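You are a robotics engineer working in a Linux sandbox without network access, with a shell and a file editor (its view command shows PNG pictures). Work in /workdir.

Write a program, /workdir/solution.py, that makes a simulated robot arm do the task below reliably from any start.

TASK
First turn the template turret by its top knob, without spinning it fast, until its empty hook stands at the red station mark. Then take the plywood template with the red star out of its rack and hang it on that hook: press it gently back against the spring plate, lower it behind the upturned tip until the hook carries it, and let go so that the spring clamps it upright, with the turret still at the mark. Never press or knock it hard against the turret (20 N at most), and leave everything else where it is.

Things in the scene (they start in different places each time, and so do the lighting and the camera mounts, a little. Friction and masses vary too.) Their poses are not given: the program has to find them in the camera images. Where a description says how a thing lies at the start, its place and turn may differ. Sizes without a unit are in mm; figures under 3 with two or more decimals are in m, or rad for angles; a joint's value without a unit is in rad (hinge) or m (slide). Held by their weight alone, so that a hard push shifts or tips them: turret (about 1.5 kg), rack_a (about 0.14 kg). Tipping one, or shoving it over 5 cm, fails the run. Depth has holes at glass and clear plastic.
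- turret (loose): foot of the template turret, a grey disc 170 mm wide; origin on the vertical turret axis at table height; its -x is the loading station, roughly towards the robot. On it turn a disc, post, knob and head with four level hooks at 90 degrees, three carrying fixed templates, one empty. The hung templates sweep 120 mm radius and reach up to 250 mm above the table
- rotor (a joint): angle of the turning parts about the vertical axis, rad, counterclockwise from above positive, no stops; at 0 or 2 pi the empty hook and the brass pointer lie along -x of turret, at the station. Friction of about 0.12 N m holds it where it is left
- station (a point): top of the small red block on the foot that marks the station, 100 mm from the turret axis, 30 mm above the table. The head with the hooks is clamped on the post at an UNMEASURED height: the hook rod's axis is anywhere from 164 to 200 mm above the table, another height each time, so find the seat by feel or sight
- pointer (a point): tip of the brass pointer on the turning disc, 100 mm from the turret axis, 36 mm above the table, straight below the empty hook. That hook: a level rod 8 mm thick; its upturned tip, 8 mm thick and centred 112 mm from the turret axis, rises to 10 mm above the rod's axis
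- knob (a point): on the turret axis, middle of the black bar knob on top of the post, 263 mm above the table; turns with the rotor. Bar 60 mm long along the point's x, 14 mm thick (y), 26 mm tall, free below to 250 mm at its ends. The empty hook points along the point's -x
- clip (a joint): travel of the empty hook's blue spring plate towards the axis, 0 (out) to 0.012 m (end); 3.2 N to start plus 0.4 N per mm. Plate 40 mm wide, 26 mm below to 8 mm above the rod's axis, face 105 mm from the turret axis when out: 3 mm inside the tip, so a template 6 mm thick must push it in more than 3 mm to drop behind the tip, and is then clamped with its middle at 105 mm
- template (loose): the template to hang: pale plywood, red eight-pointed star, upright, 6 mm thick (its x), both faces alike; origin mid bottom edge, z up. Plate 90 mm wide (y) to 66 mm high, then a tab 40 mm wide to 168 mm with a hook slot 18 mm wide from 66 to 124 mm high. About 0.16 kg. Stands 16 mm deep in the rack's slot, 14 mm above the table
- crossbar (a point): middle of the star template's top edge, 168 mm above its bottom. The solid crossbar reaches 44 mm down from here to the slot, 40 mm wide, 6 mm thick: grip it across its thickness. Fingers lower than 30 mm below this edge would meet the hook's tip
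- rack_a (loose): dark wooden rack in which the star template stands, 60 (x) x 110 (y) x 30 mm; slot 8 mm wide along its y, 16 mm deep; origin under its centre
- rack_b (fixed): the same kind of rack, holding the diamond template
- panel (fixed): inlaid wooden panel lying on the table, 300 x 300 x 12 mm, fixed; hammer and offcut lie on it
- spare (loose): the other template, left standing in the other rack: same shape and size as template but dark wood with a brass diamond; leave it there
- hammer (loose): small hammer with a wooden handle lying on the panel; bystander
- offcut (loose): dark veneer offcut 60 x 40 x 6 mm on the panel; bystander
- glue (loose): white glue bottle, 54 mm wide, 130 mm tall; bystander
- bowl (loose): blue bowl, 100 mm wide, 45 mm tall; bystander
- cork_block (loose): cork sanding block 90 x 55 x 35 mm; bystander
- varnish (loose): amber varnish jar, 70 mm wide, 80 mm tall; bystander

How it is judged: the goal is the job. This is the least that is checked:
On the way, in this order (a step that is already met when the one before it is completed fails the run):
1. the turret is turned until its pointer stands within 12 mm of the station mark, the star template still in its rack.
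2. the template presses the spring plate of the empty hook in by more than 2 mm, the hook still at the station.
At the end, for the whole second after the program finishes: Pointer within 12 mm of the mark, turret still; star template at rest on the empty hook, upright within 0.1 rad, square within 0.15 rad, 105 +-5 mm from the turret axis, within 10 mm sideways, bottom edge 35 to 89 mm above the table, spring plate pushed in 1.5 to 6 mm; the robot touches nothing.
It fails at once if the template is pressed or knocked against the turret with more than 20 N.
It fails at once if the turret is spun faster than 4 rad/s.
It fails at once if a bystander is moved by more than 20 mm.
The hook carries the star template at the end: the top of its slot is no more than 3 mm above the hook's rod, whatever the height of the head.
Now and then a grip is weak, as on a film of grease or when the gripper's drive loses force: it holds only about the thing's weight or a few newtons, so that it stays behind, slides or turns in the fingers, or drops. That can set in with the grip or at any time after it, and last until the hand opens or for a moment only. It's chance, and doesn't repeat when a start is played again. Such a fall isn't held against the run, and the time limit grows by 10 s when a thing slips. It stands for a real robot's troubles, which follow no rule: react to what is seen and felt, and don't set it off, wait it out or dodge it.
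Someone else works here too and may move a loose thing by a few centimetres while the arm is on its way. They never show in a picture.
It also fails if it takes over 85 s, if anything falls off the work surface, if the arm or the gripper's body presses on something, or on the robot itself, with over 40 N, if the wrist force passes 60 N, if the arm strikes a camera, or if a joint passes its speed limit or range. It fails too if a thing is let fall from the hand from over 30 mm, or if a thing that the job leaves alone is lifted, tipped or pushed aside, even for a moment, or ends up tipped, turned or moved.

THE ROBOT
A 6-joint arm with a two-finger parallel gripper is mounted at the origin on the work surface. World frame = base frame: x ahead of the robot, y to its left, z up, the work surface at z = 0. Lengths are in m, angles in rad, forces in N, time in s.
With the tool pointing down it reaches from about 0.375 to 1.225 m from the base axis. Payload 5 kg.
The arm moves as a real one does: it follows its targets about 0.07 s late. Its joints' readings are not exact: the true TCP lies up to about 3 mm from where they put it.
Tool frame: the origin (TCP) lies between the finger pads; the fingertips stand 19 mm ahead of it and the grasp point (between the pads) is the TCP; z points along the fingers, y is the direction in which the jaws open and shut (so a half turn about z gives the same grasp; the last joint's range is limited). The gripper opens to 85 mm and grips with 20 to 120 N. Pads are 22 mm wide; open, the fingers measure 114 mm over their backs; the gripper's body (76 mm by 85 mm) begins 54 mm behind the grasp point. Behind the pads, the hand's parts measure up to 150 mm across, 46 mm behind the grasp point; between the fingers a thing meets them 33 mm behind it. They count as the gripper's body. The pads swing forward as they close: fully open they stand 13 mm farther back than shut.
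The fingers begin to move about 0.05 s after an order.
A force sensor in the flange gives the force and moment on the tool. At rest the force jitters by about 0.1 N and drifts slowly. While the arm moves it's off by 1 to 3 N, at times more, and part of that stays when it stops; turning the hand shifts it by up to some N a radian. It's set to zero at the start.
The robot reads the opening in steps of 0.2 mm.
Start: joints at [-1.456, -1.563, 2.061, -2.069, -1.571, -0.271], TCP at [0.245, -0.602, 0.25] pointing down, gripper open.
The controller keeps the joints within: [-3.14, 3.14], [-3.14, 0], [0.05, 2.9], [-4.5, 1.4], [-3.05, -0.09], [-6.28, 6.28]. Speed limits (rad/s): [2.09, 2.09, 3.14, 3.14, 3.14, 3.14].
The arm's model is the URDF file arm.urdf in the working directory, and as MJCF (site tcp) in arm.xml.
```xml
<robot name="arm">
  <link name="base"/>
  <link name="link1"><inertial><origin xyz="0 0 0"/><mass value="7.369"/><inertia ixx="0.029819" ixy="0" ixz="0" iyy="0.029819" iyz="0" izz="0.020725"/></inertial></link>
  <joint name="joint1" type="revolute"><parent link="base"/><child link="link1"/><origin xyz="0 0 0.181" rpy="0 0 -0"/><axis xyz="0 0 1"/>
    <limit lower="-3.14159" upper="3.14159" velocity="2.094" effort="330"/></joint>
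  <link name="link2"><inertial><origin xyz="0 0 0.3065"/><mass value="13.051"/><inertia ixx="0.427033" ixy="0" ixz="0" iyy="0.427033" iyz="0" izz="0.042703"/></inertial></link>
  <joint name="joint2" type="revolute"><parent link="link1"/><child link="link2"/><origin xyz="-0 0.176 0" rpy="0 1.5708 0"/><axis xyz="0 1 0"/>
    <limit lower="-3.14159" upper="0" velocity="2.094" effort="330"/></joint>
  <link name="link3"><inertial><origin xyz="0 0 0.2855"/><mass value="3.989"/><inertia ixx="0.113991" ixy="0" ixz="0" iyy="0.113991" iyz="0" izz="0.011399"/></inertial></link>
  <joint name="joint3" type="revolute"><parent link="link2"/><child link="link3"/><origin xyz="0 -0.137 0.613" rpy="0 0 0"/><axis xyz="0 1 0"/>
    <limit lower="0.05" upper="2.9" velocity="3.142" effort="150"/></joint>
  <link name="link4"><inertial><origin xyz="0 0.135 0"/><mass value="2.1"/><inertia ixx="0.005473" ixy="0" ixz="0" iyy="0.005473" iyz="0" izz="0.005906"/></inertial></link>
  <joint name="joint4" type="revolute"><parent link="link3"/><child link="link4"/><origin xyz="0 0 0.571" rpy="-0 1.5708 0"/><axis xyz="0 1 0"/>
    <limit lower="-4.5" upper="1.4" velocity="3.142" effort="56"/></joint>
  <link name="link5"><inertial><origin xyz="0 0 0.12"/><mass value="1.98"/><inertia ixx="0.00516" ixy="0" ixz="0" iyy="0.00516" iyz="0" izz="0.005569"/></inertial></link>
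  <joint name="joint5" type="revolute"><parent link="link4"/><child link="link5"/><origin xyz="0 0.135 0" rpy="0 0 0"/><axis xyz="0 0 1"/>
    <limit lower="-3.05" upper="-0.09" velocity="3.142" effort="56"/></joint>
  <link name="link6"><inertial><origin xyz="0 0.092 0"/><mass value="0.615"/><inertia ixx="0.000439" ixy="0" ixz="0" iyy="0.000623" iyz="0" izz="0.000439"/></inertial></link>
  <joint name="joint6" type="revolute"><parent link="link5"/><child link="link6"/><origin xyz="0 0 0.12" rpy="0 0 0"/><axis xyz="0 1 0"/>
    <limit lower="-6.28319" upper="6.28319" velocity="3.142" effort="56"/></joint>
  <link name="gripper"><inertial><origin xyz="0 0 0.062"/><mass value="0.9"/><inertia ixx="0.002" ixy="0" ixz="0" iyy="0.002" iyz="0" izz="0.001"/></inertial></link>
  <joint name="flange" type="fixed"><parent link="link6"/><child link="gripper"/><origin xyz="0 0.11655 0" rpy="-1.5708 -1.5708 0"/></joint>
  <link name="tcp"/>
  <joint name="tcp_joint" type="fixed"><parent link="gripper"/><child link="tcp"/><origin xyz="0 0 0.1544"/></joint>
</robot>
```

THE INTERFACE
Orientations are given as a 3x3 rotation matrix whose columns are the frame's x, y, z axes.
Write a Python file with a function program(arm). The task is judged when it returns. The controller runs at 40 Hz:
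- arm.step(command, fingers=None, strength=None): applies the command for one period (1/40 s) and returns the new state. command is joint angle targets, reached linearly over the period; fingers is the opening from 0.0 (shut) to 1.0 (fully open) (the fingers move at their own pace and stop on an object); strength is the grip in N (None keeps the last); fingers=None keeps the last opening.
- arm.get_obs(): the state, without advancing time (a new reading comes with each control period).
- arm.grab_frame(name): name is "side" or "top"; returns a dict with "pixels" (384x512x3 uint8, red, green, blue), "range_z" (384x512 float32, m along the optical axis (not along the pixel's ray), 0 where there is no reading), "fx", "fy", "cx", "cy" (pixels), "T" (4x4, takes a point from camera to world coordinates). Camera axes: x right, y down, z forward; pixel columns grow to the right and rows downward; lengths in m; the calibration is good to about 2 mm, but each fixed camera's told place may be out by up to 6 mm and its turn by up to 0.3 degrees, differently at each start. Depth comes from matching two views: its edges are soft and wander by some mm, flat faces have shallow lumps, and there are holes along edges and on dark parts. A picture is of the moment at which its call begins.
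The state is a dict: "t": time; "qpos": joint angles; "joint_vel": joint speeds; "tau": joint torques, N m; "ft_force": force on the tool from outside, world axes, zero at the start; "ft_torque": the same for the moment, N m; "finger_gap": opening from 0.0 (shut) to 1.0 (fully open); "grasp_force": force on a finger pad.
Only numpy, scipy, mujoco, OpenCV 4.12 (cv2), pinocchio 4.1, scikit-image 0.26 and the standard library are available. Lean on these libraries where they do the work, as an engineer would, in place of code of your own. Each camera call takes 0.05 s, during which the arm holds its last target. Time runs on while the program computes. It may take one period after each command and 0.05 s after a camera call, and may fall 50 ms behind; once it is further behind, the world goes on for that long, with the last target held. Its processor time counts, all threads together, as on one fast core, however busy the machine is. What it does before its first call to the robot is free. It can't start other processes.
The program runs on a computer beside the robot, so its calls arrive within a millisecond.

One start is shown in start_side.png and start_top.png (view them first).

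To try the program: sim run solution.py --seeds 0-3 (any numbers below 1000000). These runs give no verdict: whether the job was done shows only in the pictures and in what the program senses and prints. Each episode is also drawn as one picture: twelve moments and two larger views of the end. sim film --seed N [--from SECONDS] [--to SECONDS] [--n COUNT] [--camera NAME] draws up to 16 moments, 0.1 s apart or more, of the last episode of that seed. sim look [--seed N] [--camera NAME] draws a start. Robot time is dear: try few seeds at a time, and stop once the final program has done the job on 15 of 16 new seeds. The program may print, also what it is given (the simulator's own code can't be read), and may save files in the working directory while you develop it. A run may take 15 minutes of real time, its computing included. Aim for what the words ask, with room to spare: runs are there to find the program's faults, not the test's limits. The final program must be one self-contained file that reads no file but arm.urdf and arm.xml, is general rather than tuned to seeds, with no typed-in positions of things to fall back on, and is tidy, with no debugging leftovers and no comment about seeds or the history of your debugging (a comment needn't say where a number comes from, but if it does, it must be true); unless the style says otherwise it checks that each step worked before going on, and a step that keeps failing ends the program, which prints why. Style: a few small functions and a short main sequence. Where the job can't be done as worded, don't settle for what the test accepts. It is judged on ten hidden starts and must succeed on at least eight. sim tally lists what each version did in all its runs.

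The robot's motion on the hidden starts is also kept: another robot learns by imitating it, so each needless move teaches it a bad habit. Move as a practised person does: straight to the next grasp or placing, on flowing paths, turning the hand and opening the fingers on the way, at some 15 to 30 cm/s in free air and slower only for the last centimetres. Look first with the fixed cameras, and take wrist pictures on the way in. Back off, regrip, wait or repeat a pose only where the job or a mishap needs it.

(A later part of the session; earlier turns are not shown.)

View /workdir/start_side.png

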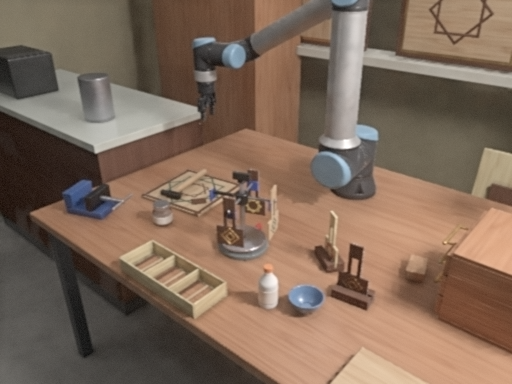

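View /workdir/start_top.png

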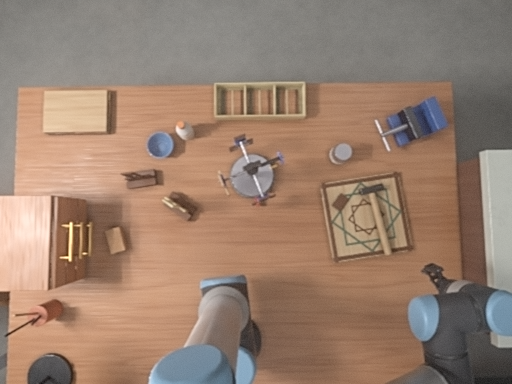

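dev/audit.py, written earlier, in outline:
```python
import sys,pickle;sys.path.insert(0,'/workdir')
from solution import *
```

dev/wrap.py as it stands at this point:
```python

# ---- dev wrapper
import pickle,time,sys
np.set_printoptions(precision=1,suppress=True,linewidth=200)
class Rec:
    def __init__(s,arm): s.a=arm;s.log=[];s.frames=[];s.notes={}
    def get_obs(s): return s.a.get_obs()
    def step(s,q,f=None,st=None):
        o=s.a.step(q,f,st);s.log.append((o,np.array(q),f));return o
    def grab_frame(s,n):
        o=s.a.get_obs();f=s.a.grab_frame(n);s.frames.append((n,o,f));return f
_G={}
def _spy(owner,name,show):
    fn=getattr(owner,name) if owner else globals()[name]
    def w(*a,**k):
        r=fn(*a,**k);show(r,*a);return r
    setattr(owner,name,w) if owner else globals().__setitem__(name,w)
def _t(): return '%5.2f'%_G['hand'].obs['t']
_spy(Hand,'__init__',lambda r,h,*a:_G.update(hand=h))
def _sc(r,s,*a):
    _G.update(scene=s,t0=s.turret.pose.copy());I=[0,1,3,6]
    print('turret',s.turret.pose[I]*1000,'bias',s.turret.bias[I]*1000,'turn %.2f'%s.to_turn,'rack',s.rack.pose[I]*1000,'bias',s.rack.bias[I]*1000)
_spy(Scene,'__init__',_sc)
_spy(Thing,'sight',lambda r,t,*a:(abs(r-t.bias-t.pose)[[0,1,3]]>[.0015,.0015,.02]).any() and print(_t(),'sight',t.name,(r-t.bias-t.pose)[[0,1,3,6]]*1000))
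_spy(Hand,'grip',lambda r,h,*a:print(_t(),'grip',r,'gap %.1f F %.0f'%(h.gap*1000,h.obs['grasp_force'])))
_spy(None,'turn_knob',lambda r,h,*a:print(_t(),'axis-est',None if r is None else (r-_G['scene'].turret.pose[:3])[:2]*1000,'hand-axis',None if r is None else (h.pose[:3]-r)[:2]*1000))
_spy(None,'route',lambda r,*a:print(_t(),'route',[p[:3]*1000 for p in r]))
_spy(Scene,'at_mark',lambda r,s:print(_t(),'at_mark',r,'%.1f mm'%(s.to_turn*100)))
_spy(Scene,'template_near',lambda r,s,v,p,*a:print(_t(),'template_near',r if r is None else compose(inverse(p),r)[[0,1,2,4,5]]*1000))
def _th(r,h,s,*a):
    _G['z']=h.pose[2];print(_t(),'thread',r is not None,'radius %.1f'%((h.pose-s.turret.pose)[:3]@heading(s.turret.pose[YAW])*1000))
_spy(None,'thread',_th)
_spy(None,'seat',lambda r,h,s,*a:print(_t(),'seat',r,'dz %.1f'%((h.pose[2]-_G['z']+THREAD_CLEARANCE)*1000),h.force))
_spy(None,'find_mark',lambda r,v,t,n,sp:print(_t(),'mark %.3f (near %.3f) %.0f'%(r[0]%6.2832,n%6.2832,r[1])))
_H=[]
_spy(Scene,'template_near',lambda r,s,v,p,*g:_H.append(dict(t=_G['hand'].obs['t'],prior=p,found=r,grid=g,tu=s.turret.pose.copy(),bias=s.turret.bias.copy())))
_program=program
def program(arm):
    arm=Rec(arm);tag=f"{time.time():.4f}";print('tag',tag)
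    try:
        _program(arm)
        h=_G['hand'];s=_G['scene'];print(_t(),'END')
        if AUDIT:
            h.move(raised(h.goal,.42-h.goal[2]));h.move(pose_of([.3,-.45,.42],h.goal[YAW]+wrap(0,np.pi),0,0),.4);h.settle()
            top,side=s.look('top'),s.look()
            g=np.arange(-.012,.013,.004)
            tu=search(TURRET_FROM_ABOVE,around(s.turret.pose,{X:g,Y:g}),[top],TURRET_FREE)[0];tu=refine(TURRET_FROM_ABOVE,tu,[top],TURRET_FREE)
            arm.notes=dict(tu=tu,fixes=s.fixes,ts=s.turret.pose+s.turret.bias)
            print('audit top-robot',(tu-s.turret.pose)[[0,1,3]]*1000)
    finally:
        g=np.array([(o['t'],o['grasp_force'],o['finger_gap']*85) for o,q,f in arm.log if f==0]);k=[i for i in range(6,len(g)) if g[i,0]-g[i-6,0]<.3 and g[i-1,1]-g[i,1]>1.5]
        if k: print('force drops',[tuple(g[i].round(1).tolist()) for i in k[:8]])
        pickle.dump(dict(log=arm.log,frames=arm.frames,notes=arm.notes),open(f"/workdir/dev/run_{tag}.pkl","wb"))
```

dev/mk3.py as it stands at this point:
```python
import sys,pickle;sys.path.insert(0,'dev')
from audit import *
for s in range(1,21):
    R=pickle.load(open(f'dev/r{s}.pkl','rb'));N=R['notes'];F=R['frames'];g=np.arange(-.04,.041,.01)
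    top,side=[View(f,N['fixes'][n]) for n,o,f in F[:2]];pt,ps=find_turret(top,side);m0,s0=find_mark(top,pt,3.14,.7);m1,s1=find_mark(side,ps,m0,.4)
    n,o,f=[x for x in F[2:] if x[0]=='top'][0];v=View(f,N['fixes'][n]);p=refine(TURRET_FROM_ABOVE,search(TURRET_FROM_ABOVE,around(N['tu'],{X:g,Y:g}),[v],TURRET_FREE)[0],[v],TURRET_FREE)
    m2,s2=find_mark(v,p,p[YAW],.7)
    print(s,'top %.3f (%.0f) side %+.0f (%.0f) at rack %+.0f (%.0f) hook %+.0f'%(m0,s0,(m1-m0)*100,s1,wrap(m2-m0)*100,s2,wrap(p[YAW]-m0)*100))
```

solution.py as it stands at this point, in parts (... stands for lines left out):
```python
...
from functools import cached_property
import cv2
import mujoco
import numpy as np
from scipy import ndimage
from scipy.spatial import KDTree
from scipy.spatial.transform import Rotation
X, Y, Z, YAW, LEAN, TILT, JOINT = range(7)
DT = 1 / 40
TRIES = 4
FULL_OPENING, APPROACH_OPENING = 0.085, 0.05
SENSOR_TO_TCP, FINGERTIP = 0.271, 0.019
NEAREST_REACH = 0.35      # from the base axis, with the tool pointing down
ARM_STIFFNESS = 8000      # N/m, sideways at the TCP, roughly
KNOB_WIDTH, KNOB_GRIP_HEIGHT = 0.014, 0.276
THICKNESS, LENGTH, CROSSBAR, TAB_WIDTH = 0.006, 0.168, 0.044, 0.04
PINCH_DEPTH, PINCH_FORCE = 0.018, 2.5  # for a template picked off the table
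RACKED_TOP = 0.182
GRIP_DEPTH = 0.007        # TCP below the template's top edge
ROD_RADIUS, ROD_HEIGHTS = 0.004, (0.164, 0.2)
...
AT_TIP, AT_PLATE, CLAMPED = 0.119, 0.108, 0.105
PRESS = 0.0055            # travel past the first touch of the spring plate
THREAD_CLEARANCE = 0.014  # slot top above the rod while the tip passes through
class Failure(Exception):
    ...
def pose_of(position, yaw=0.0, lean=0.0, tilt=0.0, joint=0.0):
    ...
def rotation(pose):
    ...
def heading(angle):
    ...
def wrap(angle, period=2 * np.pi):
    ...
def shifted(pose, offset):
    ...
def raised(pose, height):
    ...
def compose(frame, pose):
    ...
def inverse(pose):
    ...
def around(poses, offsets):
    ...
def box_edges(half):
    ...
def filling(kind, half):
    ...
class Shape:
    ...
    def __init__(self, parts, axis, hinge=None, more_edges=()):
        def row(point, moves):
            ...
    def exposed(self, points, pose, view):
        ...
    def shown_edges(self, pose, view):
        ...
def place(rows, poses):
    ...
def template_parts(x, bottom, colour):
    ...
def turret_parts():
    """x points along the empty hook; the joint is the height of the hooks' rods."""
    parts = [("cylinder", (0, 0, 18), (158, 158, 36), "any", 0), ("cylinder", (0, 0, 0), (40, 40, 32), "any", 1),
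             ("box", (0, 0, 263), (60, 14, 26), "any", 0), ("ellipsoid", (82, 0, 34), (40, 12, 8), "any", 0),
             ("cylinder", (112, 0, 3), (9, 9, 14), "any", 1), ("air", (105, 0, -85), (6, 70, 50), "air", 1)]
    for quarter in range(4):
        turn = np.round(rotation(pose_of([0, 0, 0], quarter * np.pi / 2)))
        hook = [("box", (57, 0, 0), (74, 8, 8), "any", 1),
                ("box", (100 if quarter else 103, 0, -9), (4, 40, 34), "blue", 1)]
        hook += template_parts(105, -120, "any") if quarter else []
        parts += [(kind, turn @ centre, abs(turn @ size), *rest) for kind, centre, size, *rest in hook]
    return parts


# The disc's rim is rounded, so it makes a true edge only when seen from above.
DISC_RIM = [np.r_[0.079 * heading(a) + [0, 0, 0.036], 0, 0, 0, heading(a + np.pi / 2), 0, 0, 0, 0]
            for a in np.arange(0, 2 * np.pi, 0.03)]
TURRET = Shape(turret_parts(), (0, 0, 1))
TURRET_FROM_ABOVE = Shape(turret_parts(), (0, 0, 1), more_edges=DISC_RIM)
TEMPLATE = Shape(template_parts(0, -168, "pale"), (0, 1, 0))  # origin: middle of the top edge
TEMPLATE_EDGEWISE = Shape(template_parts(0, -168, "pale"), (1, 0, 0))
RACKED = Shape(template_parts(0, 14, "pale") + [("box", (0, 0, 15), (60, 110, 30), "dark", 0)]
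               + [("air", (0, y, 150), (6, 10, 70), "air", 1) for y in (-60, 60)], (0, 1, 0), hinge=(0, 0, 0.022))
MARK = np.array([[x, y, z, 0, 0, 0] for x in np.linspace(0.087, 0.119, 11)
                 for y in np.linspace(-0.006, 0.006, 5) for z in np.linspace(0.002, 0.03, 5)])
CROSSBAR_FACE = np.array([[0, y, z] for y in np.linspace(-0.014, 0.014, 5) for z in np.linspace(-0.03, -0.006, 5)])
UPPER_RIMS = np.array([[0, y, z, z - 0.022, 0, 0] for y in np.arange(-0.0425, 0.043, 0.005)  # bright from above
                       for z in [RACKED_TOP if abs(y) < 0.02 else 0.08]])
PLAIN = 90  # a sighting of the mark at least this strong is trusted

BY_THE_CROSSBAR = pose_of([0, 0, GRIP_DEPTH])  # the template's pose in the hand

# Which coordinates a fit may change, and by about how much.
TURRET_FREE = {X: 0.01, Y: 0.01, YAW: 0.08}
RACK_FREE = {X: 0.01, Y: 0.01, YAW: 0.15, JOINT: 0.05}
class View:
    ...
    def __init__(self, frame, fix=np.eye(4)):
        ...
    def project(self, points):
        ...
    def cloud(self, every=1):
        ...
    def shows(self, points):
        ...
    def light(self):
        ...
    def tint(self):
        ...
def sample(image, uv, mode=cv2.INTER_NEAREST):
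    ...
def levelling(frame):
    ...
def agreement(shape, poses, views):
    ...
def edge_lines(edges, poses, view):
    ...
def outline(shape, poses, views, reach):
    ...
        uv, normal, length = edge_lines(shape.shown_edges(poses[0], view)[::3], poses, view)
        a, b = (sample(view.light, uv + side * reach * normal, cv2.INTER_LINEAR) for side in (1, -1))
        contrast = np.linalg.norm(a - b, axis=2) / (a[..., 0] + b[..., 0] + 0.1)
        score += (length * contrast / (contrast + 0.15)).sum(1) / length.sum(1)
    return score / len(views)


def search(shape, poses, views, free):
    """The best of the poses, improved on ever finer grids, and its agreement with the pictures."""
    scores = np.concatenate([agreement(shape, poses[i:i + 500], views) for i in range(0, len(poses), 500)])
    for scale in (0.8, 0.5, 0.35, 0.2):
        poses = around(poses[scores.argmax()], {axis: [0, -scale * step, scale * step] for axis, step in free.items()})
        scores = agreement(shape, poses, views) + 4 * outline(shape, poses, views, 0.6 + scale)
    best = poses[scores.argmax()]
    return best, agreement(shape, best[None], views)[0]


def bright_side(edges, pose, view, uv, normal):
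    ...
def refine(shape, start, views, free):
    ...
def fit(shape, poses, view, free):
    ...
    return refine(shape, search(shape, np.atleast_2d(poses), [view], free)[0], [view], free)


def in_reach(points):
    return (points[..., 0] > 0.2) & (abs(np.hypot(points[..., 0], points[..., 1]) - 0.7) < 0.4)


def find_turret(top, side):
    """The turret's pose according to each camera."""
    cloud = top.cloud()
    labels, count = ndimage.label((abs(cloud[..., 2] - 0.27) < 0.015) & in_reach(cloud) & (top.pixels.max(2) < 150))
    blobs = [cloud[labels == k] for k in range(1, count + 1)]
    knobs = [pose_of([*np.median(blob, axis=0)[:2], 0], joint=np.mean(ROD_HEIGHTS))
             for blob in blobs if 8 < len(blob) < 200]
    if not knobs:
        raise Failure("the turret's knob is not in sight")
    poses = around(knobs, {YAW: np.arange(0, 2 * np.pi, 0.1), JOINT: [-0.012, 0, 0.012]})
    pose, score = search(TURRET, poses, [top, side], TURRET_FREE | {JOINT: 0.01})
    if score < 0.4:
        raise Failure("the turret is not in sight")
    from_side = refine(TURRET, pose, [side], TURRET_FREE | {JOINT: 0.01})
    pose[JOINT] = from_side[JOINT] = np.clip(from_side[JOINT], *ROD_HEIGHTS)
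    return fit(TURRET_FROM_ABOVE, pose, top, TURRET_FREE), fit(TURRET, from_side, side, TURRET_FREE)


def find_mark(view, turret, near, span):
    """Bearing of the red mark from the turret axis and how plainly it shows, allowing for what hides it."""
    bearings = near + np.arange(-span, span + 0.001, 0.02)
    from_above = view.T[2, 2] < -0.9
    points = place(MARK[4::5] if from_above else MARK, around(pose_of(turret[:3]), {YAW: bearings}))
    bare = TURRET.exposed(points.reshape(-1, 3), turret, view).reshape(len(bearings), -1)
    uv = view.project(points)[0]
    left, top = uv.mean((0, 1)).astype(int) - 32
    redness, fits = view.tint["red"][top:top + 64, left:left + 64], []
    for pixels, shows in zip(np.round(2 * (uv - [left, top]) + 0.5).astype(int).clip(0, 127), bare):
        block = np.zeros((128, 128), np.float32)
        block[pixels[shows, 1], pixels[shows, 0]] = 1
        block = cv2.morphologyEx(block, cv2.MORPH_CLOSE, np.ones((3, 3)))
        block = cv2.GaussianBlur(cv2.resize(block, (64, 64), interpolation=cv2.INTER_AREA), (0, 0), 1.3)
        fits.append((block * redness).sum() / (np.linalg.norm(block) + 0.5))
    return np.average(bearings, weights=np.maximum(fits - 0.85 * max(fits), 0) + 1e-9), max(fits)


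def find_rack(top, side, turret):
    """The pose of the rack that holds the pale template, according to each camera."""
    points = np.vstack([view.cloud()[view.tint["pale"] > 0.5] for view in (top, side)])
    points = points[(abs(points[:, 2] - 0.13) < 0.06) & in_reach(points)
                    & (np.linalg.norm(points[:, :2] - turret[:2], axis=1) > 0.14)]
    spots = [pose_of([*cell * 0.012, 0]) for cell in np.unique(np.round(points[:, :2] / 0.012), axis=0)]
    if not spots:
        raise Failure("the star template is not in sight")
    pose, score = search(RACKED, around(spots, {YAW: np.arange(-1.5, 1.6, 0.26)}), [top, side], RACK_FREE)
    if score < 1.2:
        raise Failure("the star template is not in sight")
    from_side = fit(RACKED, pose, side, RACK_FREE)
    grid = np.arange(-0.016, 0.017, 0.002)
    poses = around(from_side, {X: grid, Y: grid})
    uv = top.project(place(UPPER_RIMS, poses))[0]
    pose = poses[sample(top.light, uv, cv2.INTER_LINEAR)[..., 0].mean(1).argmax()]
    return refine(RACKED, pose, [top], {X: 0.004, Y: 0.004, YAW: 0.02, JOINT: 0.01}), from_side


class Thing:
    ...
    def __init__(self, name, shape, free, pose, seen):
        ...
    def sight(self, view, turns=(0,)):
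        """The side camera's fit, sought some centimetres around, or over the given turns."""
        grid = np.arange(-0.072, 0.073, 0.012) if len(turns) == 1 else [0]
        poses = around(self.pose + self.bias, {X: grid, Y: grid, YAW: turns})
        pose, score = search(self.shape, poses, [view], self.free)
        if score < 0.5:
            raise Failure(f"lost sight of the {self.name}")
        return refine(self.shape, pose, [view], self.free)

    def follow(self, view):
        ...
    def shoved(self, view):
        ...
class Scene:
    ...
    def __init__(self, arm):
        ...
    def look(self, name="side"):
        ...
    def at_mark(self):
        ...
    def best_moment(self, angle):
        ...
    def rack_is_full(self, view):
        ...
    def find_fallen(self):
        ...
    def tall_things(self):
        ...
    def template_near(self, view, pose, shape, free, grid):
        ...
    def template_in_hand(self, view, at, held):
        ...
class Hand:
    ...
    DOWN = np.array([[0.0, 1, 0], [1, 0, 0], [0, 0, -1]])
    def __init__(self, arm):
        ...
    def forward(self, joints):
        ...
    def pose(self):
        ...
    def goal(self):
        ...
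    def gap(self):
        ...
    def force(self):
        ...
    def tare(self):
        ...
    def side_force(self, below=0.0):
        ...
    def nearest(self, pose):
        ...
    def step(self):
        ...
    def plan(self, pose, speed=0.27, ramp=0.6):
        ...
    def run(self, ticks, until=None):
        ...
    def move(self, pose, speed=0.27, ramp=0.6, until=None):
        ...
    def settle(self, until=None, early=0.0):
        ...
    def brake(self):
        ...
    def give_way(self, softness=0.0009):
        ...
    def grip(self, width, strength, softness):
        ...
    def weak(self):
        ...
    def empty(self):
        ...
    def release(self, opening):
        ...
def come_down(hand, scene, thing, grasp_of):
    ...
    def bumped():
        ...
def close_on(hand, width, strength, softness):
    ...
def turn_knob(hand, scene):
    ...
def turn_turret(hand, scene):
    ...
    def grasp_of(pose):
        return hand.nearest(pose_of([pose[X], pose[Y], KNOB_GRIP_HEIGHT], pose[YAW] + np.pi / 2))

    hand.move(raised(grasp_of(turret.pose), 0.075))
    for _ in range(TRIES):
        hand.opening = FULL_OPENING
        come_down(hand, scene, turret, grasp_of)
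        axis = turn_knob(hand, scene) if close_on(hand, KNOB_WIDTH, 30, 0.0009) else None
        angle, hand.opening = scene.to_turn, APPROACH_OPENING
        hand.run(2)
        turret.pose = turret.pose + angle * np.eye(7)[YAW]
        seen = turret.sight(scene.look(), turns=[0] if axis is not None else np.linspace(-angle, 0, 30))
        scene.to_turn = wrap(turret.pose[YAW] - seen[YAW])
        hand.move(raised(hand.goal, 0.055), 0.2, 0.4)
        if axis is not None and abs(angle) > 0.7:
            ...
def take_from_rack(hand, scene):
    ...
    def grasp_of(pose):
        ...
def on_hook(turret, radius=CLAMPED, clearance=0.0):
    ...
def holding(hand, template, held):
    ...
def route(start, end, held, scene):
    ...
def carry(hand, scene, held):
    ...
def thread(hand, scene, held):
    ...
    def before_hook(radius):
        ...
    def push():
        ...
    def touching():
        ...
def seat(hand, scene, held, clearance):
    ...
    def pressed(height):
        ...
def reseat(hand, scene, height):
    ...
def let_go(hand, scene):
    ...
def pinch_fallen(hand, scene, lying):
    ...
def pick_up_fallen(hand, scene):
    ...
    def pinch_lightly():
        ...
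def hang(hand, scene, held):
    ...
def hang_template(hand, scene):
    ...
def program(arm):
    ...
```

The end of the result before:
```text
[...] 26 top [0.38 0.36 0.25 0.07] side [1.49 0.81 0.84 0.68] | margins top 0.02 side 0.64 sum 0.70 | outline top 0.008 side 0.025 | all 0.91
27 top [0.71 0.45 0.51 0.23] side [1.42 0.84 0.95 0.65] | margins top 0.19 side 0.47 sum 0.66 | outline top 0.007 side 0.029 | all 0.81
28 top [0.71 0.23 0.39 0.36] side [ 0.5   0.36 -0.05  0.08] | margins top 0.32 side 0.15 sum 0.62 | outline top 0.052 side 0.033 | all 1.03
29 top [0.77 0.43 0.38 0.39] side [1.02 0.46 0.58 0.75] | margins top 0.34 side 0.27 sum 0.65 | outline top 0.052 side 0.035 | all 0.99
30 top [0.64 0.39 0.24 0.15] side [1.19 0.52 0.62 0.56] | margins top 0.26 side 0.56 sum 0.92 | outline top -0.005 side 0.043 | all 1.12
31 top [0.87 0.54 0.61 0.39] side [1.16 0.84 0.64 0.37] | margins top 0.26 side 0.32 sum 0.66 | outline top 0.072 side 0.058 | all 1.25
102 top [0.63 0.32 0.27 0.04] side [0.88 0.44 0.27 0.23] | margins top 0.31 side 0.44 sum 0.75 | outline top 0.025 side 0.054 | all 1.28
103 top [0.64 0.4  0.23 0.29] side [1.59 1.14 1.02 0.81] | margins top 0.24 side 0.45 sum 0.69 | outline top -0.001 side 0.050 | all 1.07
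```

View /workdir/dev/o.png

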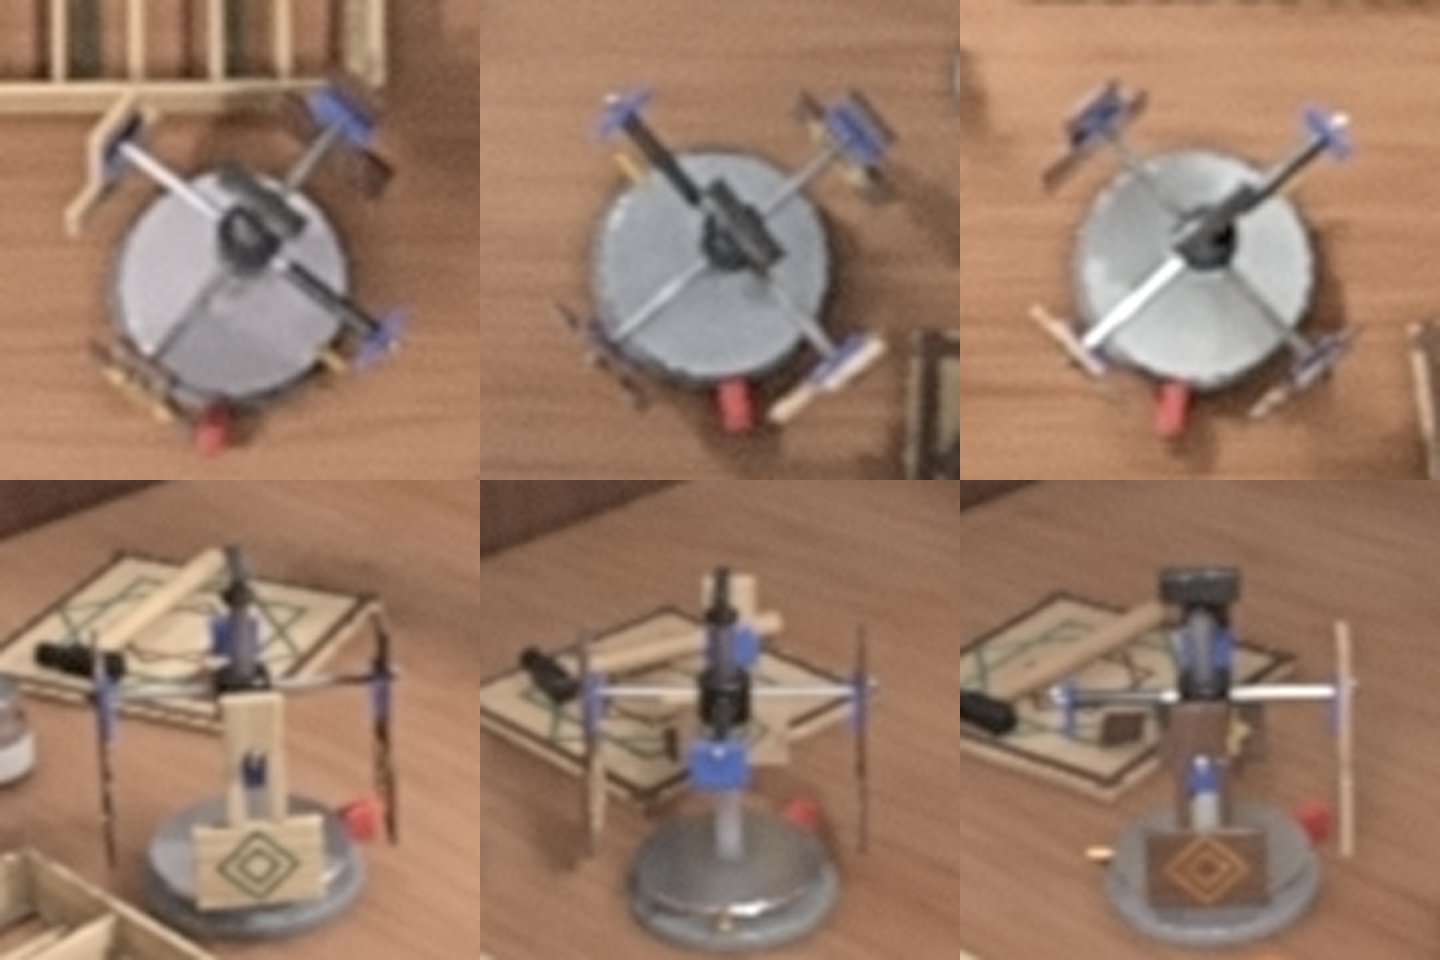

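```bash
cd /workdir && python - <<'E'
s=open('solution.py').read()
def rep(a,b):
    global s
    assert s.count(a)==1,a
    s=s.replace(a,b)
i=s.index('    poses = around(knobs,');j=s.index('def find_mark')
s=s[:i]+'''    quarters = np.array_split(np.arange(0, 2 * np.pi, 0.1), 4)  # each takes another hook for the empty one
    fits = [fit_turret(around(knobs, {YAW: yaws, JOINT: [-0.012, 0, 0.012]}), top, side) for yaws in quarters]
    _, from_top, from_side = max(fits, key=lambda found: found[0])
    if agreement(TURRET, from_side[None], [side]) < PRESENT:
        raise Failure("the turret is not in sight")
    return from_top, from_side


'''+s[j:]
rep('''def find_turret(top, side):''','''def fit_turret(poses, top, side):
    """How well the best of these poses fits, and its fit in each camera, as the two disagree by some millimetres."""
    free = TURRET_FREE | {JOINT: 0.01}
    pose = search(TURRET, poses, [top, side], free)[0]
    from_side = refine(TURRET, pose, [side], free)
    pose[JOINT] = from_side[JOINT] = np.clip(from_side[JOINT], *ROD_HEIGHTS)
    from_top, from_side = fit(TURRET_FROM_ABOVE, pose, top, TURRET_FREE), fit(TURRET, from_side, side, TURRET_FREE)
    score = likeness(TURRET, from_top[None], [top], 0.8) + likeness(TURRET, from_side[None], [side], 0.8)
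    return score[0], from_top, from_side


def find_turret(top, side):''')
rep('''def search(shape''','''def likeness(shape, poses, views, reach):
    return agreement(shape, poses, views) + 4 * outline(shape, poses, views, reach)


def search(shape''')
rep('scores = agreement(shape, poses, views) + 4 * outline(shape, poses, views, 0.6 + scale)','scores = likeness(shape, poses, views, 0.6 + scale)')
rep('if score < 0.5:','if score < PRESENT:')
rep('if score < 1.2:','if score < 0.9:')
rep('PLAIN = 90  # a sighting','PRESENT = 0.25  # with less agreement than this, a thing is not there\nPLAIN = 90      # a sighting')
rep('abs(angle) > 0.7:','abs(angle) > 0.4:')
open('solution.py','w').write(s)
E
cat dev/cap.py
cat > dev/cap2.py <<'E'
import pickle,time
def program(arm):
    F=[(n,None,arm.grab_frame(n)) for n in ('top','side')];tag=f"{time.time():.4f}";print('tag',tag)
    pickle.dump(dict(frames=F),open(f"/workdir/dev/run_{tag}.pkl","wb"))
E
sim run dev/cap2.py --seeds 300-339 > dev/out.txt; python - <<'P'
import re,os
for l in open('/workdir/dev/out.txt'):
    m=re.match(r'seed (\d+):',l)
    if m: s=m[1]
    m=re.search(r'tag (\S+)',l)
    if m: os.rename(f'/workdir/dev/run_{m[1]}.pkl',f'/workdir/dev/r{s}.pkl')
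P
cat > dev/vis.py <<'E'
import sys,pickle,time;sys.path.insert(0,'dev')
from audit import *
import solution as S
cv2.setNumThreads(1)
class A:
    def __init__(s,F): s.F={n:f for n,o,f in F[:2]}
    def grab_frame(s,n): return s.F[n]
log=[];_f=S.fit_turret;S.fit_turret=lambda *a:(log.append(_f(*a)),log[-1])[1]
ml=[];_m=S.find_mark;S.find_mark=lambda *a:(ml.append(_m(*a)),ml[-1])[1]
T=[]
for s in sys.argv[1:]:
    F=pickle.load(open(f'dev/r{s}.pkl','rb'))['frames'];log.clear();t=time.time()
    try: sc=Scene(A(F))
    except Failure as e: print(s,e);continue
    t=time.time()-t;b=max(log,key=lambda f:f[0]);o=max(f[0] for f in log if abs(wrap(f[1][YAW]-b[1][YAW]))>.3)
    top=View(F[0][2],sc.fixes['top']);tu=sc.turret;r=sc.rack
    print(s,'%.2fs margin %.2f side %.2f rack %.2f mark %3.0f turn %5.2f'%(t,b[0]-o,agreement(TURRET,b[2][None],[sc.side])[0],agreement(RACKED,(r.pose+r.bias)[None],[sc.side])[0],ml[-1][1],sc.to_turn),'rod %.0f'%(tu.pose[6]*1e3),'tbias',tu.bias[[0,1,3]]*1e3,'rbias',r.bias[[0,1,3,6]]*1e3)
    a=crop(top,tu.pose[:3]+[0,0,.12],42,190,[np.array([tu.pose[:3]+.125*heading(tu.pose[YAW]+sc.to_turn)+[0,0,.03]]),tu.pose[:3]+np.outer([.125,.13,.135],heading(tu.pose[YAW]))+[0,0,tu.pose[6]]])
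    c=crop(sc.side,r.pose[:3]+[0,0,.09],40,190,[place(RACKED.shown_edges(r.pose+r.bias,sc.side)[::9],r.pose+r.bias)]);cv2.putText(a,s,(2,14),0,.5,(0,0,0),2);T.append(np.vstack([a,c]))
T+=[T[0]*0]*(-len(T)%10);cv2.imwrite('dev/o.png',np.vstack([np.hstack(T[i:i+10]) for i in range(0,len(T),10)]))
E
python dev/vis.py 204 $(seq 0 31) 102 103; python dev/vis.py $(seq 300 339)
```

View /workdir/dev/o.png

```text
import numpy as np, pickle, time, os
def program(arm):
    o=arm.get_obs()
    fr=[{n:arm.grab_frame(n) for n in("top","side")} for _ in range(3)]
    print(o); print({k:v for k,v in fr[0]['top'].items() if k not in('pixels','range_z')});print({k:v for k,v in fr[0]['side'].items() if k not in('pixels','range_z')})
    pickle.dump(fr,open(f"/workdir/dev/cap_{time.time():.3f}.pkl","wb"))
204 0.66s margin 0.75 side 0.37 rack 2.00 mark 195 turn -1.02 rod 173 tbias [1.4 0.1 8.6] rbias [ 3.5  1.6  0.6 -6.2]
0 0.69s margin 0.97 side 1.54 rack 2.08 mark  64 turn  1.60 rod 170 tbias [-1.2 -0.5  1.9] rbias [ -4.6  -3.7   1.8 -13.2]
1 0.56s margin 1.26 side 0.95 rack 2.16 mark 258 turn -2.29 rod 181 tbias [ 4.1  0.4 10.4] rbias [  4.9   0.8 -18.7  16.1]
2 0.64s margin 1.13 side 1.49 rack 2.02 mark 100 turn  2.78 rod 196 tbias [7.1 3.1 1.9] rbias [-0.4 -2.1  1.3 -6.5]
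3 0.59s margin 1.05 side 1.00 rack 1.87 mark  27 turn -1.32 rod 178 tbias [-4.  -0.8 12.6] rbias [-1.   3.1 -6.4 -1.2]
4 0.63s margin 1.42 side 1.49 rack 2.08 mark 127 turn  2.76 rod 178 tbias [ 6.1 -3.5 18.4] rbias [ 3.6 -3.9  7.9 -3.9]
5 0.60s margin 1.25 side 1.06 rack 2.23 mark 147 turn -1.18 rod 185 tbias [ 3.5 -1.5  4.7] rbias [-4.  -7.5 19.1 -5.2]
6 0.64s margin 1.53 side 1.41 rack 1.75 mark 171 turn  1.13 rod 186 tbias [-1.4 -0.7 -6.3] rbias [ 1.2  3.3  6.3 14.1]
7 0.61s margin 1.38 side 1.07 rack 1.75 mark 324 turn -2.24 rod 196 tbias [ 8.2 -0.2  0.7] rbias [ 2.4 -2.1  1.1 -1.1]
8 0.46s margin 1.04 side 1.31 rack 1.92 mark  67 turn  1.61 rod 180 tbias [2.9 3.  4.5] rbias [ 2.1  1.4 -5.3 -3.1]
9 0.63s margin 0.93 side 1.01 rack 1.92 mark 220 turn  2.30 rod 200 tbias [ 1.8 -4.8  2.2] rbias [ -7.3 -10.7  -1.3   0.6]
10 0.64s margin 1.17 side 0.74 rack 1.96 mark  22 turn -3.07 rod 174 tbias [5.4 8.  3.3] rbias [-0.7  2.6  5.5 -7.6]
11 0.64s margin 1.15 side 0.87 rack 1.79 mark  97 turn -1.57 rod 196 tbias [ 2.8 -6.4  9.6] rbias [ 7.9 -2.  -4.  -9.7]
12 0.57s margin 1.08 side 0.56 rack 2.04 mark 243 turn -2.43 rod 176 tbias [ 9.2  3.2 15.9] rbias [  5.4   0.4 -13.1 -16.7]
13 0.53s margin 1.62 side 1.14 rack 1.94 mark  98 turn -1.31 rod 200 tbias [ 1.7 -2.4  3.8] rbias [-0.2 -3.4  8.5 -2.9]
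14 0.60s margin 0.97 side 1.03 rack 1.98 mark 281 turn  2.60 rod 180 tbias [ 0.7 -6.8  7.1] rbias [ 5.2 -4.2  6.3 13.1]
15 0.56s margin 1.13 side 1.73 rack 2.27 mark  19 turn  2.93 rod 171 tbias [-2.1  3.   0. ] rbias [ -1.2   3.8 -12.2  -6.8]
16 0.60s margin 1.16 side 1.42 rack 2.52 mark 236 turn  2.69 rod 170 tbias [11.5 -0.2  0.1] rbias [ 2.3 -6.7  5.4 -6.2]
17 0.57s margin 1.40 side 1.24 rack 2.07 mark 207 turn -1.87 rod 182 tbias [7.6 2.1 7.3] rbias [  3.   -2.  -12.2  -0.4]
18 0.48s margin 1.01 side 1.65 rack 1.98 mark 182 turn  1.23 rod 184 tbias [ 0.5  3.5 -3.2] rbias [  1.4   4.6 -13.6  -1.7]
19 0.68s margin 1.45 side 1.15 rack 2.10 mark 177 turn -2.28 rod 190 tbias [ 1.5 -4.4  1.3] rbias [ 3.2 -3.6 -4.9 -4.8]
20 0.64s margin 1.19 side 1.15 rack 1.51 mark 140 turn -2.67 rod 171 tbias [11.8  3.7  5.7] rbias [ 3.5 -2.1  6.4  4.9]
21 0.58s margin 0.84 side 1.40 rack 2.27 mark 186 turn  2.66 rod 200 tbias [-4.9 -5.4  5.9] rbias [-2.9 -3.8 12.4 -6.5]
22 0.63s margin 1.37 side 1.00 rack 1.68 mark 160 turn  1.36 rod 182 tbias [ 2.3 -1.8  1. ] rbias [-2.2 -2.4  4.6  5.4]
23 0.48s margin 1.14 side 1.30 rack 2.02 mark 239 turn  2.56 rod 192 tbias [5.8 0.4 3.8] rbias [ 2.3 -1.9 -0.   2.4]
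24 0.60s margin 1.34 side 1.02 rack 1.80 mark 141 turn  2.93 rod 185 tbias [ 4.  -5.3  6.7] rbias [ 1.9 -8.5 12.1 -6.1]
25 0.60s margin 0.89 side 0.48 rack 2.10 mark 281 turn -0.99 rod 175 tbias [1.5 5.2 1.4] rbias [ 0.7  5.  -6.2 -8.1]
26 0.61s margin 0.83 side 1.49 rack 1.14 mark 168 turn  1.90 rod 183 tbias [ 5.  -3.2  3.3] rbias [-0.6 -4.9  3.2  9.4]
27 0.60s margin 0.78 side 1.41 rack 1.80 mark  89 turn  1.39 rod 194 tbias [-4.1 -2.8 -3.1] rbias [-4.4 -1.8  4.4 -9.6]
28 0.50s margin 1.18 side 0.50 rack 2.01 mark 167 turn -1.18 rod 182 tbias [5.9 3.3 6. ] rbias [  1.9  -1.2 -17.9  -1.4]
29 0.57s margin 1.09 side 1.02 rack 1.97 mark 125 turn -1.49 rod 166 tbias [-3.9 -3.9 10. ] rbias [-4.4 -1.   0.1 -3.8]
30 0.62s margin 1.16 side 1.19 rack 2.38 mark 173 turn  2.02 rod 193 tbias [ 4.2 -1.2  3. ] rbias [10.9  4.3 -3.5 -5.2]
31 0.56s margin 1.47 side 1.16 rack 1.75 mark 249 turn  2.48 rod 164 tbias [-2.1 -1.7 10.1] rbias [ 0.3 -0.1  9.6 12.8]
102 0.62s margin 1.15 side 0.88 rack 1.50 mark 149 turn  2.41 rod 180 tbias [-0.8 -3.3 -6.4] rbias [ 1.5 -1.6  3.5  0.3]
103 0.52s margin 1.01 side 1.59 rack 1.98 mark  74 turn  1.70 rod 168 tbias [-0.4 -5.1 -1.3] rbias [-2.3 -6.5  6.7 11.7]
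300 0.60s margin 0.97 side 1.14 rack 1.68 mark 211 turn  2.14 rod 199 tbias [5.7 2.6 4. ] rbias [-2.8 -2.8 -5.5  7.4]
301 0.66s margin 1.07 side 1.43 rack 2.22 mark 120 turn  1.58 rod 191 tbias [ 2.7  6.  -0.8] rbias [ 5.9  8.6 -2.4 -8.8]
302 0.64s margin 1.25 side 1.07 rack 1.91 mark  86 turn -1.80 rod 174 tbias [7.2 6.2 5.9] rbias [  5.4   4.2 -14.6  15.1]
303 0.56s margin 0.93 side 1.24 rack 2.12 mark 131 turn  1.88 rod 175 tbias [4.3 6.3 0.1] rbias [-7.5 -3.5 -5.   8.4]
304 0.61s margin 1.36 side 1.03 rack 2.05 mark 176 turn -1.88 rod 193 tbias [0.1 1.  1.9] rbias [ 0.4  0.5 -8.2 10.5]
305 0.61s margin 1.21 side 1.29 rack 2.00 mark  53 turn -1.28 rod 188 tbias [-0.1 -5.5  7.3] rbias [ 0.4 -6.4  1.4  0.7]
306 0.57s margin 1.10 side 0.92 rack 1.83 mark 175 turn  1.22 rod 193 tbias [ 3.2 -3.9 -2. ] rbias [ 5.  -2.7  1.1  7.1]
307 0.60s margin 1.58 side 0.79 rack 2.00 mark 160 turn -1.96 rod 171 tbias [ 6.5 -2.   5.8] rbias [-2.6 -6.2 -1.1  2.6]
308 0.62s margin 0.99 side 1.13 rack 1.43 mark 195 turn -2.04 rod 166 tbias [-7.3 -0.4 -1.7] rbias [-3.6  3.3 15.6 -5.9]
309 0.64s margin 1.64 side 1.37 rack 1.77 mark 203 turn -2.02 rod 186 tbias [-3.2 -1.4 -1.1] rbias [-4.2 -1.  -2.7  2.8]
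310 0.52s margin 1.35 side 0.81 rack 1.40 mark 239 turn -2.05 rod 173 tbias [-2.2  1.4  1.7] rbias [-6.6  2.2  2.3 -1.3]
311 0.56s margin 1.20 side 0.99 rack 2.10 mark  80 turn -1.54 rod 192 tbias [-2.7  1.1  2.1] rbias [-2.8 -0.7 -0.7 10.2]
312 0.67s margin 1.02 side 1.23 rack 1.87 mark  53 turn  2.97 rod 174 tbias [ 5.5  1.9 -1.5] rbias [ 3.7  0.6  5.1 -5.8]
313 0.53s margin 1.32 side 1.17 rack 1.53 mark 188 turn  2.73 rod 178 tbias [9.  0.7 5.1] rbias [  2.9  -5.1 -20.9  11. ]
314 0.65s margin 0.91 side 1.21 rack 2.02 mark  58 turn -1.51 rod 172 tbias [0.8 3.7 4.3] rbias [ 6.   8.4 -5.4 -1.3]
315 0.52s margin 1.06 side 0.97 rack 2.04 mark 204 turn  1.21 rod 198 tbias [-0.6  1.8 -3.6] rbias [ 0.4  2.4 -5.4  8.8]
316 0.54s margin 0.92 side 1.01 rack 1.97 mark 117 turn -1.45 rod 191 tbias [ 2.8 -3.6 12.6] rbias [ 5.7 -1.5  0.1 -7.8]
317 0.61s margin 1.17 side 1.30 rack 1.58 mark  40 turn -1.60 rod 176 tbias [-2.3 -3.5  5.5] rbias [-4.9 -3.2 -6.3  7.7]
318 0.56s margin 1.15 side 1.09 rack 1.87 mark  28 turn -2.89 rod 189 tbias [6.5 3.1 0.1] rbias [-0.1 -1.7 -2.1 -4.1]
319 0.62s margin 0.99 side 0.83 rack 1.85 mark 154 turn -2.50 rod 180 tbias [ 1.7  0.7 -0.6] rbias [  1.7  -0.1 -15.7  -6.8]
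320 0.55s margin 1.55 side 0.90 rack 1.92 mark 242 turn -2.44 rod 175 tbias [ 6.  -3.1  6.8] rbias [ 1.  -8.1 10.1 -2.8]
321 0.51s margin 1.06 side 1.21 rack 1.89 mark 103 turn  2.93 rod 197 tbias [ 3.  -1.8 20.1] rbias [-0.4 -5.4 21.4 -3.1]
322 0.64s margin 1.15 side 1.53 rack 2.26 mark  98 turn  2.87 rod 173 tbias [0.  0.2 3.4] rbias [ 0.3  0.5 -3.2 -3.2]
323 0.63s margin 0.73 side 0.65 rack 1.77 mark  65 turn -1.47 rod 191 tbias [4.2 2.5 4.6] rbias [ 3.9  2.  -2.3  1.9]
324 0.56s margin 1.43 side 1.27 rack 1.84 mark 167 turn  2.91 rod 192 tbias [-8.  -8.9 11.5] rbias [-6.4 -6.8  7.3 -5.3]
325 0.64s margin 1.31 side 1.19 rack 1.80 mark 230 turn  2.71 rod 175 tbias [-4.8 -5.  10.5] rbias [-0.4 -0.6  2.8 -2.9]
326 0.51s margin 1.24 side 1.58 rack 2.21 mark  38 turn -2.78 rod 191 tbias [-0.1  0.2  6.4] rbias [ -3.2  -1.6 -10.1  -5.4]
327 0.60s margin 1.17 side 1.00 rack 2.12 mark 191 turn  2.05 rod 170 tbias [ 7.6  5.2 -5.5] rbias [  4.2   1.9 -20.2  -6.9]
328 0.64s margin 1.55 side 1.50 rack 1.99 mark 136 turn  1.86 rod 182 tbias [-3.3 -8.7 -4. ] rbias [  5.6  -0.  -13.2 -16.8]
329 0.61s margin 1.03 side 1.34 rack 1.90 mark   0 turn -2.92 rod 187 tbias [-0.2  3.1  0.9] rbias [ 2.8  5.2 -0.4  4.3]
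330 0.62s margin 1.38 side 1.70 rack 1.76 mark 123 turn  1.70 rod 173 tbias [-0.2  1.6 -3. ] rbias [ 0.3  1.  11.  -1.3]
331 0.58s margin 0.99 side 1.02 rack 2.28 mark 206 turn  2.62 rod 175 tbias [0.  2.8 5.5] rbias [-1.5  1.5 22.6 -1.5]
332 0.50s margin 0.96 side 0.61 rack 1.87 mark 187 turn -2.13 rod 180 tbias [9.  2.8 7. ] rbias [ 1.8 -4.7  9.8  1.7]
333 0.65s margin 1.29 side 1.10 rack 1.91 mark 137 turn  1.20 rod 184 tbias [-3.9 -2.2 -4.6] rbias [-10.9  -0.5 -22.7  23.8]
334 0.59s margin 0.99 side 0.67 rack 2.25 mark 132 turn -2.29 rod 179 tbias [ 2.8  6.2 -2.5] rbias [ 0.7  5.2 -7.3  2.9]
335 0.53s margin 1.21 side 1.41 rack 1.69 mark 170 turn  1.33 rod 176 tbias [ 2.5 -1.3 -0.2] rbias [ 2.4 -2.1 -1.4 -8.2]
336 0.60s margin 1.42 side 0.75 rack 2.02 mark 127 turn -2.66 rod 184 tbias [ 7.  -4.7  7.2] rbias [ 4.  -8.2  0.6  3.4]
337 0.51s margin 1.01 side 0.92 rack 1.85 mark 203 turn  2.67 rod 184 tbias [-0.6 -0.8  8.9] rbias [ 0.6  1.3 -2.2 -6.5]
338 0.63s margin 0.70 side 1.50 rack 1.60 mark  40 turn  1.67 rod 170 tbias [-0.7  1.9  2. ] rbias [ 1.2  2.2  2.  10.5]
339 0.61s margin 1.61 side 1.13 rack 2.14 mark  79 turn -1.75 rod 184 tbias [-2.2  0.6 -1.9] rbias [ -0.8   2.2  -4.5 -10.4]
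```

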